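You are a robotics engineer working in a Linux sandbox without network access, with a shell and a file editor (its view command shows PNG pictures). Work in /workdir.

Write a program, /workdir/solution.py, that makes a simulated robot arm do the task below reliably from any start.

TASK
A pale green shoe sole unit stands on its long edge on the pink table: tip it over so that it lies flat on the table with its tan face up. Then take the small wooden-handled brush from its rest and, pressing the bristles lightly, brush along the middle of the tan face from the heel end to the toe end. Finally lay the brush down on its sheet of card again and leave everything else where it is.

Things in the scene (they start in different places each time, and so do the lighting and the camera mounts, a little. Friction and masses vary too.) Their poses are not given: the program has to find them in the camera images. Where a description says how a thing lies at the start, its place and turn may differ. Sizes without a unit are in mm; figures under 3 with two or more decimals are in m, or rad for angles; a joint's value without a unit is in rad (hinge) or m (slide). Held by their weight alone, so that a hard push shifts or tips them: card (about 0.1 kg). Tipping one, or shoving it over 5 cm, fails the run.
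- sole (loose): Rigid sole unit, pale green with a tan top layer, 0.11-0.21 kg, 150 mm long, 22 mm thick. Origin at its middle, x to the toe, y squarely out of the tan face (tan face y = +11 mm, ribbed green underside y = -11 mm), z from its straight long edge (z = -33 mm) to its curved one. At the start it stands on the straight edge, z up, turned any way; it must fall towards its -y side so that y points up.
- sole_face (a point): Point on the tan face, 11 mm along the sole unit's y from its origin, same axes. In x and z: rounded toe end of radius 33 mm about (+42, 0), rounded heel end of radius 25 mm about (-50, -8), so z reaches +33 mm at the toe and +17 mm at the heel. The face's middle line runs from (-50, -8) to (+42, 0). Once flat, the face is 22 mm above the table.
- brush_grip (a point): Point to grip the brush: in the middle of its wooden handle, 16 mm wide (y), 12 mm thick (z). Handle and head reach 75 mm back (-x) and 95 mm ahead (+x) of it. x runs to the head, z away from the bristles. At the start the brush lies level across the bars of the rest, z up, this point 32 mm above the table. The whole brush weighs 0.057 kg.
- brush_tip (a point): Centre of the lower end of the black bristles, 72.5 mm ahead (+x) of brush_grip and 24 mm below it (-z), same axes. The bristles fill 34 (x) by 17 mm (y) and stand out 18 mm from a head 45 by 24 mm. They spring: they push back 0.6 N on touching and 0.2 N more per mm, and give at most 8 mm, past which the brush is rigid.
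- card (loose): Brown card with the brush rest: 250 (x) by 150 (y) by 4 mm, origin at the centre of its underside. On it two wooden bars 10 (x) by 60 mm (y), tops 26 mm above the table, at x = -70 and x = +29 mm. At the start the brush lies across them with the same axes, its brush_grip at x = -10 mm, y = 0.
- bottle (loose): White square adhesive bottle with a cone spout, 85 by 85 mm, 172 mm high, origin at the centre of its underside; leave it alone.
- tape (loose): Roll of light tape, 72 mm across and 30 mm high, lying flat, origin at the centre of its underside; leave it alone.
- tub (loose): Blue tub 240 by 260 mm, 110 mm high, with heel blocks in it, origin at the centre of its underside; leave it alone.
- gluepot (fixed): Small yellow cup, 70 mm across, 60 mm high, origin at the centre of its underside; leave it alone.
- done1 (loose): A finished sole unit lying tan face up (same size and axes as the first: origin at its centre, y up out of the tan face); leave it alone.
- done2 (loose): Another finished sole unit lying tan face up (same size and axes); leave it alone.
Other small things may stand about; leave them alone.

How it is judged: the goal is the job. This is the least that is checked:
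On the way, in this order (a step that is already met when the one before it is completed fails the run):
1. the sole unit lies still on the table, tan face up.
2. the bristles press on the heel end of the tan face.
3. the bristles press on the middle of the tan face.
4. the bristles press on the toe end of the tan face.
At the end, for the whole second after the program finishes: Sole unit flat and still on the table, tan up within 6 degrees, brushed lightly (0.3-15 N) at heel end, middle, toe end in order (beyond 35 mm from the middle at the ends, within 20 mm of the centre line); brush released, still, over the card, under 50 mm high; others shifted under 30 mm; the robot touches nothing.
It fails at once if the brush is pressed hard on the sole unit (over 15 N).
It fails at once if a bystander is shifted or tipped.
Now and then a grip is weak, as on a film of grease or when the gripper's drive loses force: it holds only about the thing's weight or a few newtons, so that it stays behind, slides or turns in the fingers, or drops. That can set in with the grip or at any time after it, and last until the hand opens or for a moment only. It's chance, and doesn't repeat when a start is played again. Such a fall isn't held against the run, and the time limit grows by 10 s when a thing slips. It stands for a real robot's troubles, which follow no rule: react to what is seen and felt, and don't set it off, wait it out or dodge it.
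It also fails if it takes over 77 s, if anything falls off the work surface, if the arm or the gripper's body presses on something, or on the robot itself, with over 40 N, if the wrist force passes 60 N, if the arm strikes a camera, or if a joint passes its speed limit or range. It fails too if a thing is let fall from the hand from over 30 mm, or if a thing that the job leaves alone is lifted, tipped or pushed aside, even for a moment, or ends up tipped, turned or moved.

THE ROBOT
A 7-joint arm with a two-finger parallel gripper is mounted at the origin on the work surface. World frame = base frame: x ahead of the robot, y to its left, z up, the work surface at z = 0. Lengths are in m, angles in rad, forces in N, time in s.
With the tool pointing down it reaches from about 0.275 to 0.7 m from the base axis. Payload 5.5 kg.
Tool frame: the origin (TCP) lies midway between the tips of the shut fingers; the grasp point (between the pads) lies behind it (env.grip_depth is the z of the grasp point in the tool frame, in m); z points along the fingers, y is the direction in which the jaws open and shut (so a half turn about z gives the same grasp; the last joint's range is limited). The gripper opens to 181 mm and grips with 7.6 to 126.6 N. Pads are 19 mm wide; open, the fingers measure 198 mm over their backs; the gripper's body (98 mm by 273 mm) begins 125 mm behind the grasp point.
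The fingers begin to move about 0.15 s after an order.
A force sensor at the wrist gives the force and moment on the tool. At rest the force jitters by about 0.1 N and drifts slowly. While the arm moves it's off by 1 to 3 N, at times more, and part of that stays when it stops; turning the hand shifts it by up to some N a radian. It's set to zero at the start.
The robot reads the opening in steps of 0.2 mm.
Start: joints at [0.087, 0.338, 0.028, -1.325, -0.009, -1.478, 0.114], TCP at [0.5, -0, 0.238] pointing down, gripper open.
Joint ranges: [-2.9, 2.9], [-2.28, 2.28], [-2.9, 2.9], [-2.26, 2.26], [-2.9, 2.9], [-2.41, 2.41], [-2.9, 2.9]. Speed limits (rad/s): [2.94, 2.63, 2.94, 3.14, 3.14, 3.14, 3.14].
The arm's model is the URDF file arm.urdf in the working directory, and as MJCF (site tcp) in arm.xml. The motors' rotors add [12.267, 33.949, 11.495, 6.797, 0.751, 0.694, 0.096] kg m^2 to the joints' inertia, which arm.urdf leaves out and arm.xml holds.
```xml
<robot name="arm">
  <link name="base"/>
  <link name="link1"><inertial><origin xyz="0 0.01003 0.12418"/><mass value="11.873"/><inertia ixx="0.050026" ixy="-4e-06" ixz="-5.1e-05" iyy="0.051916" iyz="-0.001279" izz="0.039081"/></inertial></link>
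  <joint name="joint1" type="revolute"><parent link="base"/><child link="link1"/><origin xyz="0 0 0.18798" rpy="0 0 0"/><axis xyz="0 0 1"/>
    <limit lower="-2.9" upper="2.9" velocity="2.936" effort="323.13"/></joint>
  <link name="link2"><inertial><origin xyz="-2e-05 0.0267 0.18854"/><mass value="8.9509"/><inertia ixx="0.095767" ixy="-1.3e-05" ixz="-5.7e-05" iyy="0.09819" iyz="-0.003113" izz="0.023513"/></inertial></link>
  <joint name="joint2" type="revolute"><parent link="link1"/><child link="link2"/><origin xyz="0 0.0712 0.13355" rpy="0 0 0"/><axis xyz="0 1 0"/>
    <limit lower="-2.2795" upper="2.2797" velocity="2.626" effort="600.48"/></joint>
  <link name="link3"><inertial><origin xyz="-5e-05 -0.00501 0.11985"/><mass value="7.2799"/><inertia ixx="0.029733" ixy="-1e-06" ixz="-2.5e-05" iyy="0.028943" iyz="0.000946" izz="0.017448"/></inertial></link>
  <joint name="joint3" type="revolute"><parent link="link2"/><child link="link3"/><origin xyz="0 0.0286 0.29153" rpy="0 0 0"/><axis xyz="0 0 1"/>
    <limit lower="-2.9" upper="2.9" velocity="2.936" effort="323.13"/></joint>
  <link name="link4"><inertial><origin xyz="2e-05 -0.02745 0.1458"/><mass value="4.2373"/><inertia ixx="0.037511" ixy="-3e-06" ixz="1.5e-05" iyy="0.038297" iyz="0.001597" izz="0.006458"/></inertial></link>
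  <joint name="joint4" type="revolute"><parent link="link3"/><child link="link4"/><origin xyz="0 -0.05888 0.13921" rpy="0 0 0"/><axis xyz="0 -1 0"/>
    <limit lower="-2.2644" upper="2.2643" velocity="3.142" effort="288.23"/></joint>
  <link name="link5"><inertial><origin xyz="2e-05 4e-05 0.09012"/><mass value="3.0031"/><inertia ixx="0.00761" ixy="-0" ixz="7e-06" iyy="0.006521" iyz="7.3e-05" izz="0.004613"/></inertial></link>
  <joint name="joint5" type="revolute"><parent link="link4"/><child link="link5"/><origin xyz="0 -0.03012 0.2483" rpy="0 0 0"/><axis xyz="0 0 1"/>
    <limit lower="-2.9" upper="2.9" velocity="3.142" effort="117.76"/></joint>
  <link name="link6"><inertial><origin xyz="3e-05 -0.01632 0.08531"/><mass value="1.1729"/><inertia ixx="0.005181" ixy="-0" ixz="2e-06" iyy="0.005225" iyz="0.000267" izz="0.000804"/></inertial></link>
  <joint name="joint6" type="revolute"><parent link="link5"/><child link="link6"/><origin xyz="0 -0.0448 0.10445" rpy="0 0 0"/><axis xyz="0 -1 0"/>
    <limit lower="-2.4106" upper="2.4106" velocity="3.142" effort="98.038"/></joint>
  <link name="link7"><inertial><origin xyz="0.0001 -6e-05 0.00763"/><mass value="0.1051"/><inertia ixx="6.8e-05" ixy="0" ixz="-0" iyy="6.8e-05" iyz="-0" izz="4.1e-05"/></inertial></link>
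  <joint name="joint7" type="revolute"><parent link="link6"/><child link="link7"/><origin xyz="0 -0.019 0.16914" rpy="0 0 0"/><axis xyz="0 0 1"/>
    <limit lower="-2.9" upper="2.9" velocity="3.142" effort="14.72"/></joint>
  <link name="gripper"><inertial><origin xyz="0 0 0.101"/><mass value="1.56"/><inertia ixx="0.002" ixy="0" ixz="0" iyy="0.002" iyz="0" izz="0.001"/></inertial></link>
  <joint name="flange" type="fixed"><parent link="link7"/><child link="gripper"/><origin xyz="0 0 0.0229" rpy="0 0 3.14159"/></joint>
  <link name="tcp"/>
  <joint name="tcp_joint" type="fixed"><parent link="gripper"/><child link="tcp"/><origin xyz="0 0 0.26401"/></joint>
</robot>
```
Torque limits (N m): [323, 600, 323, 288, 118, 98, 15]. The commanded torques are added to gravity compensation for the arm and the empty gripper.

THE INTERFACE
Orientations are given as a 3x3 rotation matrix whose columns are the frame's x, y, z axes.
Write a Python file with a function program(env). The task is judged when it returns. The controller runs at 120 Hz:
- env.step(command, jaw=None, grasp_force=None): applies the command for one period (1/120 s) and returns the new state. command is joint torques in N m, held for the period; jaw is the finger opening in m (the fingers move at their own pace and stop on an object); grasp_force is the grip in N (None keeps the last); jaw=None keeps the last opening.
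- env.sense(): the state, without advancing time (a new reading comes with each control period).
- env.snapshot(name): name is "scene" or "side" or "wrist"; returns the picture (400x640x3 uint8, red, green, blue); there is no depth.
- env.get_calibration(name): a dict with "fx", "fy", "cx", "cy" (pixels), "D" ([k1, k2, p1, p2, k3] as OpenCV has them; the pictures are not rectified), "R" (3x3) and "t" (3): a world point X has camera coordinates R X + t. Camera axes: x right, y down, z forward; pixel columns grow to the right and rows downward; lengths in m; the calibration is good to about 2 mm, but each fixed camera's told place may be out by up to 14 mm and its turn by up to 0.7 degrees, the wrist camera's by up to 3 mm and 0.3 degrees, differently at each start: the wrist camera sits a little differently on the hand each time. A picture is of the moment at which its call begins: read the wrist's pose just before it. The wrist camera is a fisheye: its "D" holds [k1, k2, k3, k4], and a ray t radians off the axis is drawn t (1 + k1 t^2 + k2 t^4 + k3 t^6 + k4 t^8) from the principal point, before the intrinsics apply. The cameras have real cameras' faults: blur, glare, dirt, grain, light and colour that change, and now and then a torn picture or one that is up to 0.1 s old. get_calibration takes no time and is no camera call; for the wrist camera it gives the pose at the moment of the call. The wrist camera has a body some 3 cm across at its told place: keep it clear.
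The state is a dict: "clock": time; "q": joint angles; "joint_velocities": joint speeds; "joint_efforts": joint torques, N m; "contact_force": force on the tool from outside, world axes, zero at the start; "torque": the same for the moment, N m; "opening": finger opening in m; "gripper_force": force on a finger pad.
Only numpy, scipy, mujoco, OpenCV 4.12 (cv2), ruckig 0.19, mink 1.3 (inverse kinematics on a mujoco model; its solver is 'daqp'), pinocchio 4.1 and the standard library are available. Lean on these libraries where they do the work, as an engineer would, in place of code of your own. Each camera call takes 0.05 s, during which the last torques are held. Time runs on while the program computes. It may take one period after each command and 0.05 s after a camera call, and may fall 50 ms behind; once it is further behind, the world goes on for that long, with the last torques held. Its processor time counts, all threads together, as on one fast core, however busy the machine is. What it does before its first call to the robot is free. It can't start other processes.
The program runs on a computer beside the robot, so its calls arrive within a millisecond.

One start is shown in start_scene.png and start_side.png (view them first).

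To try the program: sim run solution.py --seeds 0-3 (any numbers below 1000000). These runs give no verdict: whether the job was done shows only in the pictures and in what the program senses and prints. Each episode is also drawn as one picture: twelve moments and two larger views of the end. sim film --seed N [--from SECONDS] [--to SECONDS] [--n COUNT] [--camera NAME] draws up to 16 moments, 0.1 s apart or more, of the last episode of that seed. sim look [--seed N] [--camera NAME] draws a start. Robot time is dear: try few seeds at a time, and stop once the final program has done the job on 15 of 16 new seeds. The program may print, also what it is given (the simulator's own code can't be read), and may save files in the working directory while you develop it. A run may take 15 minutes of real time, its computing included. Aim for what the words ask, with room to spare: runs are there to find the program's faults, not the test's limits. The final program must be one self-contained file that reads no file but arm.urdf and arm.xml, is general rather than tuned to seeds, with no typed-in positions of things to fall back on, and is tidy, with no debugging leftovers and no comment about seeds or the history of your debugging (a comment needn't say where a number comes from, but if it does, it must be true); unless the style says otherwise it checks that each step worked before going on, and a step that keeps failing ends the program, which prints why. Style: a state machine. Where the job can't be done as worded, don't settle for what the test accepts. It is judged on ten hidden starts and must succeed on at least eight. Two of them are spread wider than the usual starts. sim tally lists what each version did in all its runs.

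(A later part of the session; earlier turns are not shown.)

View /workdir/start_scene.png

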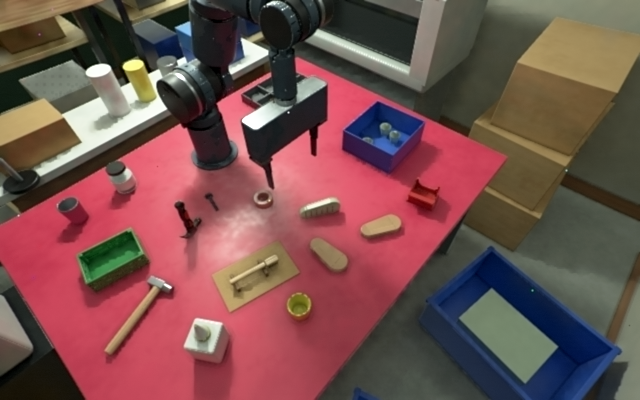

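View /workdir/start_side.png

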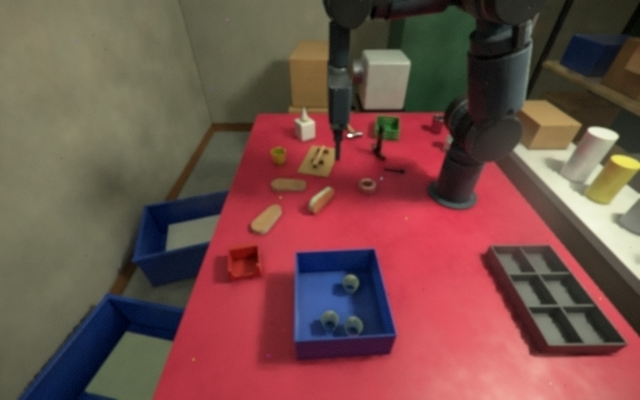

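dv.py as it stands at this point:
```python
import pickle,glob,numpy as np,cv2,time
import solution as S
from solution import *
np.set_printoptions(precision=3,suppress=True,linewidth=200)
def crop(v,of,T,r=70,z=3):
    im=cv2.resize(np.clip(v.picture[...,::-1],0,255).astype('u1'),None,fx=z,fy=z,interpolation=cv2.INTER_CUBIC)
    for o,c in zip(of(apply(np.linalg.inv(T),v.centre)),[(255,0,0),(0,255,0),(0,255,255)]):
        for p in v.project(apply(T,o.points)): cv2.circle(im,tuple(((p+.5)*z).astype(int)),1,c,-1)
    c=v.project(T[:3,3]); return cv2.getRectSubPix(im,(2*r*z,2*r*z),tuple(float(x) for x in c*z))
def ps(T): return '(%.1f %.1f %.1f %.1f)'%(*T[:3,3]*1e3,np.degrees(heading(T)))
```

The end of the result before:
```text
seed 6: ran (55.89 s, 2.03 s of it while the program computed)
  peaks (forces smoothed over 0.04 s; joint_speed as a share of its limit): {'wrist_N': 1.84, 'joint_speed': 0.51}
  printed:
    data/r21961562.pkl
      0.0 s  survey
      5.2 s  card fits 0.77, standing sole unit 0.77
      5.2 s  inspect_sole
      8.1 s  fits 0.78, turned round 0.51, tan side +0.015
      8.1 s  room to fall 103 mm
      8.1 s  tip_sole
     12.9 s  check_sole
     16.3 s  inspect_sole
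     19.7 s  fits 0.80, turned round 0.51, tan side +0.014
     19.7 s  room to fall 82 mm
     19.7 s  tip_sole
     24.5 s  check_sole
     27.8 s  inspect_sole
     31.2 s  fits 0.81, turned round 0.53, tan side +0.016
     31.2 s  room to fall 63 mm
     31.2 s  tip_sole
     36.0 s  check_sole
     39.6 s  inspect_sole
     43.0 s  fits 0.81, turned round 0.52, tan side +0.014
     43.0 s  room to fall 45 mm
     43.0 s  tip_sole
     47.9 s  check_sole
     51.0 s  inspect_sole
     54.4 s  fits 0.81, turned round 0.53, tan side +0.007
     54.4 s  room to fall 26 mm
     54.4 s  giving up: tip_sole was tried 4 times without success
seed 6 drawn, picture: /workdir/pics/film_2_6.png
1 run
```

```bash
cd /workdir; sim film --seed 6 --from 10.8 --to 13.2 --n 12 --camera wrist; cat >> dv.py <<'E'
def load(f=None):
    d=pickle.load(open(f or sorted(glob.glob('data/r*'))[-1],'rb'))
    V=[]
    for p,c,T,t,n in d['V']: v=View(p,c,T);v.t=t;v.n=n;V.append(v)
    d['V']=V; return d
def trace(d,a,b,k=6):
    L=d['L'];L=L[(L[:,0]>a)&(L[:,0]<b)]
    for i in range(0,len(L)-k,k):
        r=L[i:i+k].mean(0);print('%.2f'%r[0],'F',r[1:4].round(2),'M',r[4:7],'op %.1f gf %.1f'%(r[7]*1e3,r[8]),(r[9:12]*1e3).round(1),((r[9:12]-r[12:15])*1e3).round(1))
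E
python3 -c "
from dv import *
d=load();trace(d,10.5,13,8)
for s in d['S']:
  if 'room' in s[1]: print(ps(s[2]))"
```

```text
picture: /workdir/pics/part_0_6.png
10.54 F [ 0.26 -0.43  0.87] M [-0.02   0.01   0.011] op 26.0 gf 0.0 [ 499.9 -180.8   78.5] [0.  0.1 0.1]
10.60 F [ 0.06 -1.45  0.74] M [-0.017  0.02   0.01 ] op 26.0 gf 0.0 [ 499.9 -180.8   75.3] [0.  0.2 0. ]
10.67 F [ 0.1  -1.84 -0.1 ] M [-0.027  0.022  0.011] op 26.0 gf 0.0 [ 499.9 -180.7   70.9] [ 0.   0.2 -0.1]
10.74 F [ 0.14 -1.59 -0.51] M [-0.015  0.01   0.006] op 26.0 gf 0.0 [ 499.9 -180.8   66.2] [ 0.   0.2 -0.1]
10.80 F [ 0.06 -1.41 -0.37] M [-0.028  0.016  0.007] op 26.0 gf 0.0 [ 499.9 -181.    61.6] [-0. -0. -0.]
10.87 F [ 0.19 -1.11  0.58] M [-0.018  0.008  0.013] op 26.0 gf 0.0 [ 499.9 -181.1   56.9] [ 0.  -0.1  0. ]
10.94 F [-0.45 -0.94  0.75] M [-0.022  0.012  0.012] op 26.0 gf 0.0 [ 499.9 -181.    52.3] [-0.  -0.1 -0. ]
11.00 F [-0.49 -0.58  0.58] M [-0.022  0.019  0.011] op 26.0 gf 0.0 [ 499.9 -181.    47.6] [-0.  -0.1 -0. ]
11.07 F [-0.5  -0.54  0.07] M [-0.024  0.015  0.006] op 26.0 gf 0.0 [ 499.9 -180.9   43.5] [ 0.   0.  -0.1]
11.14 F [ 0.24 -0.77 -0.15] M [-0.015  0.017  0.008] op 26.0 gf 0.0 [ 499.9 -180.9   40.9] [ 0.   0.1 -0.1]
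11.20 F [ 0.22 -0.84 -0.05] M [-0.016  0.007  0.01 ] op 26.0 gf 0.0 [ 499.9 -180.9   40.1] [ 0.   0.1 -0. ]
11.27 F [-0.06 -0.82  0.26] M [-0.018  0.006  0.004] op 26.0 gf 0.0 [ 500.  -180.9   40. ] [0.1 0.1 0. ]
11.34 F [-0.21 -1.   -0.  ] M [-0.05   0.046  0.003] op 26.0 gf 0.0 [ 500.  -180.8   40.1] [-0.  -0.1 -0. ]
11.40 F [-0.47 -1.05  0.01] M [-0.068  0.035  0.008] op 26.0 gf 0.0 [ 500.8 -180.    40.4] [ 0.1 -0.2 -0.1]
11.47 F [-0.4  -0.98  0.58] M [-0.041  0.025  0.003] op 26.0 gf 0.0 [ 502.2 -178.1   41.1] [ 0.1 -0.1 -0.1]
11.54 F [ 0.09 -0.75  0.68] M [-0.024  0.012  0.01 ] op 26.0 gf 0.0 [ 503.9 -175.7   41.9] [ 0.1  0.  -0.1]
11.60 F [ 0.08 -1.16  0.33] M [-0.034  0.012  0.009] op 26.0 gf 0.0 [ 505.6 -173.4   42.8] [ 0.   0.  -0.1]
11.67 F [ 0.49 -1.38  0.05] M [-0.07   0.039  0.006] op 26.0 gf 0.1 [ 507.3 -171.1   43.7] [ 0.  0. -0.]
11.74 F [ 0.45 -0.92  0.06] M [-0.091  0.069  0.004] op 26.0 gf 0.1 [ 509.  -168.8   44.6] [ 0.  0. -0.]
11.80 F [ 0.2  -1.33  0.3 ] M [-0.093  0.071  0.009] op 26.0 gf 0.1 [ 510.8 -166.5   45.5] [ 0.  0. -0.]
11.87 F [ 0.09 -1.28  0.24] M [-0.093  0.068  0.008] op 26.0 gf 0.1 [ 512.5 -164.2   46.4] [-0.  0. -0.]
11.94 F [-0.11 -1.71 -0.05] M [-0.094  0.067  0.007] op 26.0 gf 0.1 [ 514.2 -161.9   47.2] [-0.  0. -0.]
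12.00 F [-0.63 -1.52  0.06] M [-0.094  0.066  0.007] op 26.0 gf 0.1 [ 516.  -159.7   48.1] [-0.  0. -0.]
12.07 F [-0.7  -1.2   0.02] M [-0.093  0.072  0.015] op 26.0 gf 0.1 [ 517.7 -157.4   49. ] [ 0.  0. -0.]
12.14 F [-0.15 -1.13  0.12] M [-0.1    0.063  0.011] op 26.0 gf 0.1 [ 519.4 -155.2   49.9] [-0. -0.  0.]
12.20 F [-0.14 -0.89  0.08] M [-0.091  0.065  0.007] op 26.0 gf 0.1 [ 521.1 -152.9   50.7] [-0. -0. -0.]
12.27 F [-0.19 -1.56 -0.06] M [-0.09   0.063  0.008] op 26.0 gf 0.1 [ 522.9 -150.6   51.6] [-0. -0. -0.]
12.34 F [ 0.41 -1.41  0.45] M [-0.085  0.08   0.011] op 26.0 gf 0.2 [ 524.6 -148.3   52.5] [-0. -0.  0.]
12.40 F [-0.2  -0.73  0.62] M [-0.065  0.046  0.007] op 26.0 gf 0.2 [ 526.2 -146.2   53.3] [ 0. -0.  0.]
12.47 F [ 0.22 -0.45  0.15] M [-0.013  0.024  0.011] op 26.0 gf 0.1 [ 527.3 -144.8   53.8] [0.1 0.  0. ]
12.54 F [-0.02 -0.79  0.12] M [-0.036  0.039  0.004] op 26.0 gf 0.1 [ 527.6 -144.3   54. ] [ 0.  -0.   0.1]
12.60 F [-0.16 -1.14  0.2 ] M [-0.06   0.054  0.008] op 26.0 gf 0.1 [ 527.7 -144.3   54. ] [ 0.  -0.1  0. ]
12.67 F [-0.13 -1.03  0.03] M [-0.056  0.056  0.007] op 26.0 gf 0.1 [ 527.6 -144.3   54. ] [ 0.  -0.1  0. ]
12.74 F [-0.13 -1.    0.09] M [-0.059  0.053  0.008] op 26.0 gf 0.1 [ 527.7 -144.3   54. ] [ 0.  -0.1  0. ]
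12.80 F [-0.13 -1.    0.07] M [-0.06   0.059  0.004] op 26.0 gf 0.1 [ 527.7 -144.3   54. ] [ 0.  -0.1  0. ]
12.87 F [-0.16 -1.06  0.01] M [-0.06   0.059  0.007] op 26.0 gf 0.1 [ 527.7 -144.3   54. ] [ 0.  -0.1  0. ]
12.94 F [-0.12 -1.16 -0.62] M [-0.066  0.045  0.004] op 26.0 gf 0.1 [ 527.6 -144.3   54.2] [-0.  -0.1 -0.1]
(528.4 -159.9 33.0 142.9)
(542.1 -141.9 33.0 143.2)
(553.0 -126.9 33.0 144.1)
(565.7 -114.0 33.0 145.0)
(574.8 -95.9 33.0 145.9)
```

View /workdir/pics/part_0_6.png

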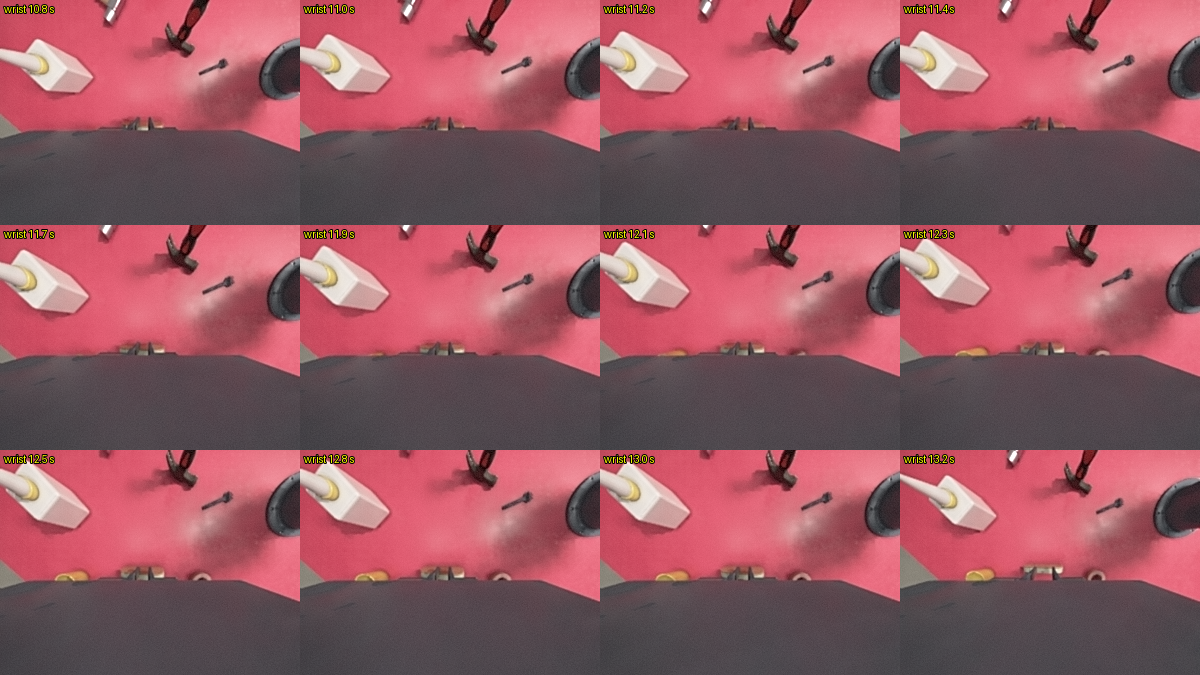

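```bash
cd /workdir; sim film --seed 6 --from 11.6 --to 13.4 --n 4 --camera scene;  sim film --seed 6 --from 11.6 --to 13.4 --n 4 --camera side; python3 -c "
from dv import *
d=load()
for a in (23,34.5,46.3): trace(d,a,a+2,14);print()
import glob
print([(f,cv2.imread(f).shape) for f in glob.glob('pics/part*')])"
```

```text
picture: /workdir/pics/part_1_6.png
picture: /workdir/pics/part_2_6.png
23.06 F [-0.76 -0.14  0.16] M [-0.006  0.024 -0.017] op 26.0 gf 0.0 [ 516.4 -159.7   41.3] [ 0.1 -0.1 -0.1]
23.18 F [-0.78 -0.4  -0.14] M [-0.001  0.017 -0.013] op 26.0 gf 0.0 [ 519.4 -155.6   42.8] [ 0. -0. -0.]
23.30 F [-0.58 -0.09 -0.37] M [-0.069  0.073 -0.025] op 26.0 gf 0.1 [ 522.4 -151.6   44.4] [ 0.  0. -0.]
23.41 F [-1.03 -0.09 -0.3 ] M [-0.062  0.066 -0.017] op 26.0 gf 0.1 [ 525.4 -147.6   45.9] [-0.  0. -0.]
23.53 F [-0.65 -0.2   0.2 ] M [-0.062  0.073 -0.023] op 26.0 gf 0.1 [ 528.4 -143.5   47.5] [ 0.  0. -0.]
23.65 F [-0.53 -0.51  0.1 ] M [-0.062  0.068 -0.02 ] op 26.0 gf 0.1 [ 531.4 -139.5   49. ] [-0.  0. -0.]
23.76 F [-1.02 -0.35 -0.07] M [-0.06   0.068 -0.021] op 26.0 gf 0.1 [ 534.4 -135.5   50.5] [-0.  0. -0.]
23.88 F [-1.04  0.15  0.28] M [-0.063  0.072 -0.021] op 26.0 gf 0.2 [ 537.4 -131.5   52. ] [0. 0. 0.]
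24.00 F [ 0.07  0.46 -0.13] M [ 0.003  0.023 -0.016] op 26.0 gf 0.1 [ 540.1 -127.8   53.4] [0. 0. 0.]
24.11 F [-0.34 -0.02  0.17] M [-0.014  0.039 -0.017] op 26.0 gf 0.1 [ 541.2 -126.4   54. ] [0. 0. 0.]
24.23 F [-0.56 -0.15  0.07] M [-0.024  0.052 -0.011] op 26.0 gf 0.1 [ 541.3 -126.3   54. ] [ 0. -0.  0.]
24.35 F [-0.51 -0.16  0.05] M [-0.026  0.053 -0.013] op 26.0 gf 0.1 [ 541.3 -126.3   54. ] [ 0. -0.  0.]
24.46 F [-0.62 -0.24 -0.12] M [-0.026  0.051 -0.015] op 26.0 gf 0.1 [ 541.2 -126.3   54. ] [ 0. -0. -0.]
24.58 F [-0.58  0.4  -1.03] M [-0.021  0.043 -0.018] op 26.2 gf 0.1 [ 541.1 -126.4   56.3] [-0.1 -0.1 -0.2]
24.70 F [-1.29  0.5  -1.76] M [-0.004  0.024 -0.007] op 36.9 gf 0.0 [ 541.2 -126.7   69.1] [-0.1 -0.3 -0.1]
24.81 F [-1.79 -0.07 -1.13] M [ 0.01   0.012 -0.012] op 46.8 gf 0.0 [ 541.1 -127.1   95.1] [-0.1 -0.8  0.1]
24.93 F [ 0.98 -0.43  0.06] M [ 0.002  0.016 -0.013] op 47.9 gf 0.0 [ 541.1 -127.   128.9] [-0.1 -0.7  0.2]

34.56 F [ 0.08 -0.57 -0.35] M [-0.041  0.023  0.006] op 26.0 gf 0.0 [ 527.4 -145.4   41.2] [ 0.1 -0.2 -0.1]
34.68 F [ 0.14 -0.22 -0.05] M [-0.021  0.012  0.01 ] op 26.0 gf 0.0 [ 530.3 -141.2   42.7] [ 0. -0. -0.]
34.80 F [-0.09 -1.08 -0.47] M [-0.092  0.059  0.01 ] op 26.0 gf 0.1 [ 533.2 -137.1   44.3] [-0.  0. -0.]
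34.91 F [-0.15 -0.42 -0.35] M [-0.094  0.06   0.009] op 26.0 gf 0.1 [ 536.2 -133.    45.8] [-0.  0. -0.]
35.03 F [-0.06 -0.86  0.22] M [-0.097  0.064  0.004] op 26.0 gf 0.1 [ 539.1 -129.    47.3] [ 0.  0. -0.]
35.15 F [ 0.17 -0.64 -0.14] M [-0.093  0.065  0.006] op 26.0 gf 0.1 [ 542.1 -124.9   48.9] [ 0.  0. -0.]
35.26 F [-0.08 -0.7  -0.2 ] M [-0.093  0.062  0.004] op 26.0 gf 0.1 [ 545.  -120.9   50.4] [-0.  0. -0.]
35.38 F [ 0.13 -0.97 -0.07] M [-0.093  0.067  0.006] op 26.0 gf 0.2 [ 547.9 -116.8   51.9] [-0.  0. -0.]
35.50 F [ 0.38 -0.57 -0.07] M [-0.033  0.014  0.009] op 26.0 gf 0.1 [ 550.7 -113.    53.3] [0.  0.1 0. ]
35.61 F [ 0.17 -0.74 -0.23] M [-0.041  0.027  0.009] op 26.0 gf 0.1 [ 551.9 -111.4   54. ] [0.  0.1 0. ]
35.73 F [-0.1  -0.9  -0.15] M [-0.051  0.047  0.009] op 26.0 gf 0.1 [ 551.9 -111.3   54. ] [0. 0. 0.]
35.85 F [-0.2  -0.92 -0.12] M [-0.052  0.046  0.009] op 26.0 gf 0.1 [ 552.  -111.3   54. ] [0. 0. 0.]
35.96 F [-0.15 -0.89 -0.22] M [-0.05   0.044  0.007] op 26.0 gf 0.1 [ 551.9 -111.3   54. ] [ 0.  0. -0.]
36.08 F [-0.73 -0.61 -1.25] M [-0.054  0.034  0.006] op 26.1 gf 0.1 [ 551.8 -111.3   55.9] [-0.1 -0.  -0.2]
36.20 F [ 0.14 -0.71 -0.77] M [-0.045  0.015  0.011] op 35.7 gf 0.0 [ 551.9 -111.6   67.7] [-0.1 -0.3 -0.1]
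36.31 F [ 0.3  -1.15 -1.52] M [-0.028  0.005  0.01 ] op 46.6 gf 0.0 [ 551.8 -112.1   92.8] [-0.1 -0.8  0. ]
36.43 F [-0.43 -0.37 -0.95] M [-0.03   0.011  0.01 ] op 47.9 gf 0.0 [ 551.8 -112.1  126.5] [-0.1 -0.8  0.2]

46.36 F [-1.01 -0.5  -0.15] M [-0.044  0.055 -0.02 ] op 26.0 gf 0.0 [ 538.8 -135.2   40.3] [ 0.  -0.2 -0.1]
46.48 F [-0.39 -0.45  0.17] M [ 0.008  0.02  -0.014] op 26.0 gf 0.0 [ 541.2 -131.6   41.6] [ 0.1 -0.  -0.1]
46.60 F [-0.69 -0.16 -0.03] M [-0.003  0.024 -0.015] op 26.0 gf 0.0 [ 544.  -127.4   43.2] [ 0.   0.1 -0. ]
46.71 F [-0.8  -0.37 -0.57] M [-0.061  0.072 -0.02 ] op 26.0 gf 0.1 [ 546.9 -123.3   44.7] [-0.   0.1 -0. ]
46.83 F [-0.28 -0.58 -0.49] M [-0.063  0.067 -0.022] op 26.0 gf 0.1 [ 549.8 -119.2   46.2] [ 0.   0.1 -0. ]
46.95 F [-0.19 -0.63 -0.88] M [-0.056  0.071 -0.015] op 26.0 gf 0.1 [ 552.6 -115.1   47.8] [-0.   0.1 -0. ]
47.06 F [-0.56 -0.37 -0.46] M [-0.053  0.067 -0.018] op 26.0 gf 0.1 [ 555.5 -110.9   49.3] [ 0.   0.1 -0. ]
47.18 F [-0.81 -0.45 -0.79] M [-0.06   0.073 -0.018] op 26.0 gf 0.1 [ 558.4 -106.8   50.8] [ 0.   0.1 -0. ]
47.30 F [-0.63 -0.29 -0.47] M [-0.054  0.062 -0.016] op 26.0 gf 0.2 [ 561.3 -102.7   52.4] [0.  0.1 0. ]
47.41 F [-0.25  0.39 -0.13] M [ 0.001  0.017 -0.014] op 26.0 gf 0.1 [563.7 -99.3  53.6] [0.  0.1 0. ]
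47.53 F [-0.6   0.2  -0.15] M [-0.013  0.044 -0.011] op 26.0 gf 0.1 [564.4 -98.4  54. ] [0.  0.1 0. ]
47.65 F [-0.58 -0.08 -0.04] M [-0.031  0.059 -0.015] op 26.0 gf 0.1 [564.4 -98.4  54. ] [0.  0.1 0. ]
47.76 F [-0.48 -0.12 -0.05] M [-0.029  0.055 -0.016] op 26.0 gf 0.1 [564.4 -98.4  54. ] [0.  0.1 0. ]
47.88 F [-0.5  -0.01 -0.43] M [-0.031  0.044 -0.016] op 26.0 gf 0.1 [564.4 -98.4  54.1] [ 0.   0.1 -0.1]
48.00 F [-0.32 -0.21 -1.74] M [-0.025  0.044 -0.019] op 27.0 gf 0.1 [564.3 -98.4  57.9] [-0.1  0.  -0.2]
48.11 F [-0.43  1.73 -1.19] M [ 0.011  0.02  -0.014] op 40.3 gf 0.0 [564.3 -98.8  73.6] [-0.  -0.3 -0.1]
48.23 F [-1.81  0.01 -0.32] M [ 0.013  0.018 -0.01 ] op 47.3 gf 0.0 [564.3 -99.2 102. ] [-0.1 -0.8  0.1]

[('pics/part_0_6.png', (675, 1200, 3)), ('pics/part_2_6.png', (900, 1200, 3)), ('pics/part_1_6.png', (900, 1200, 3))]
```

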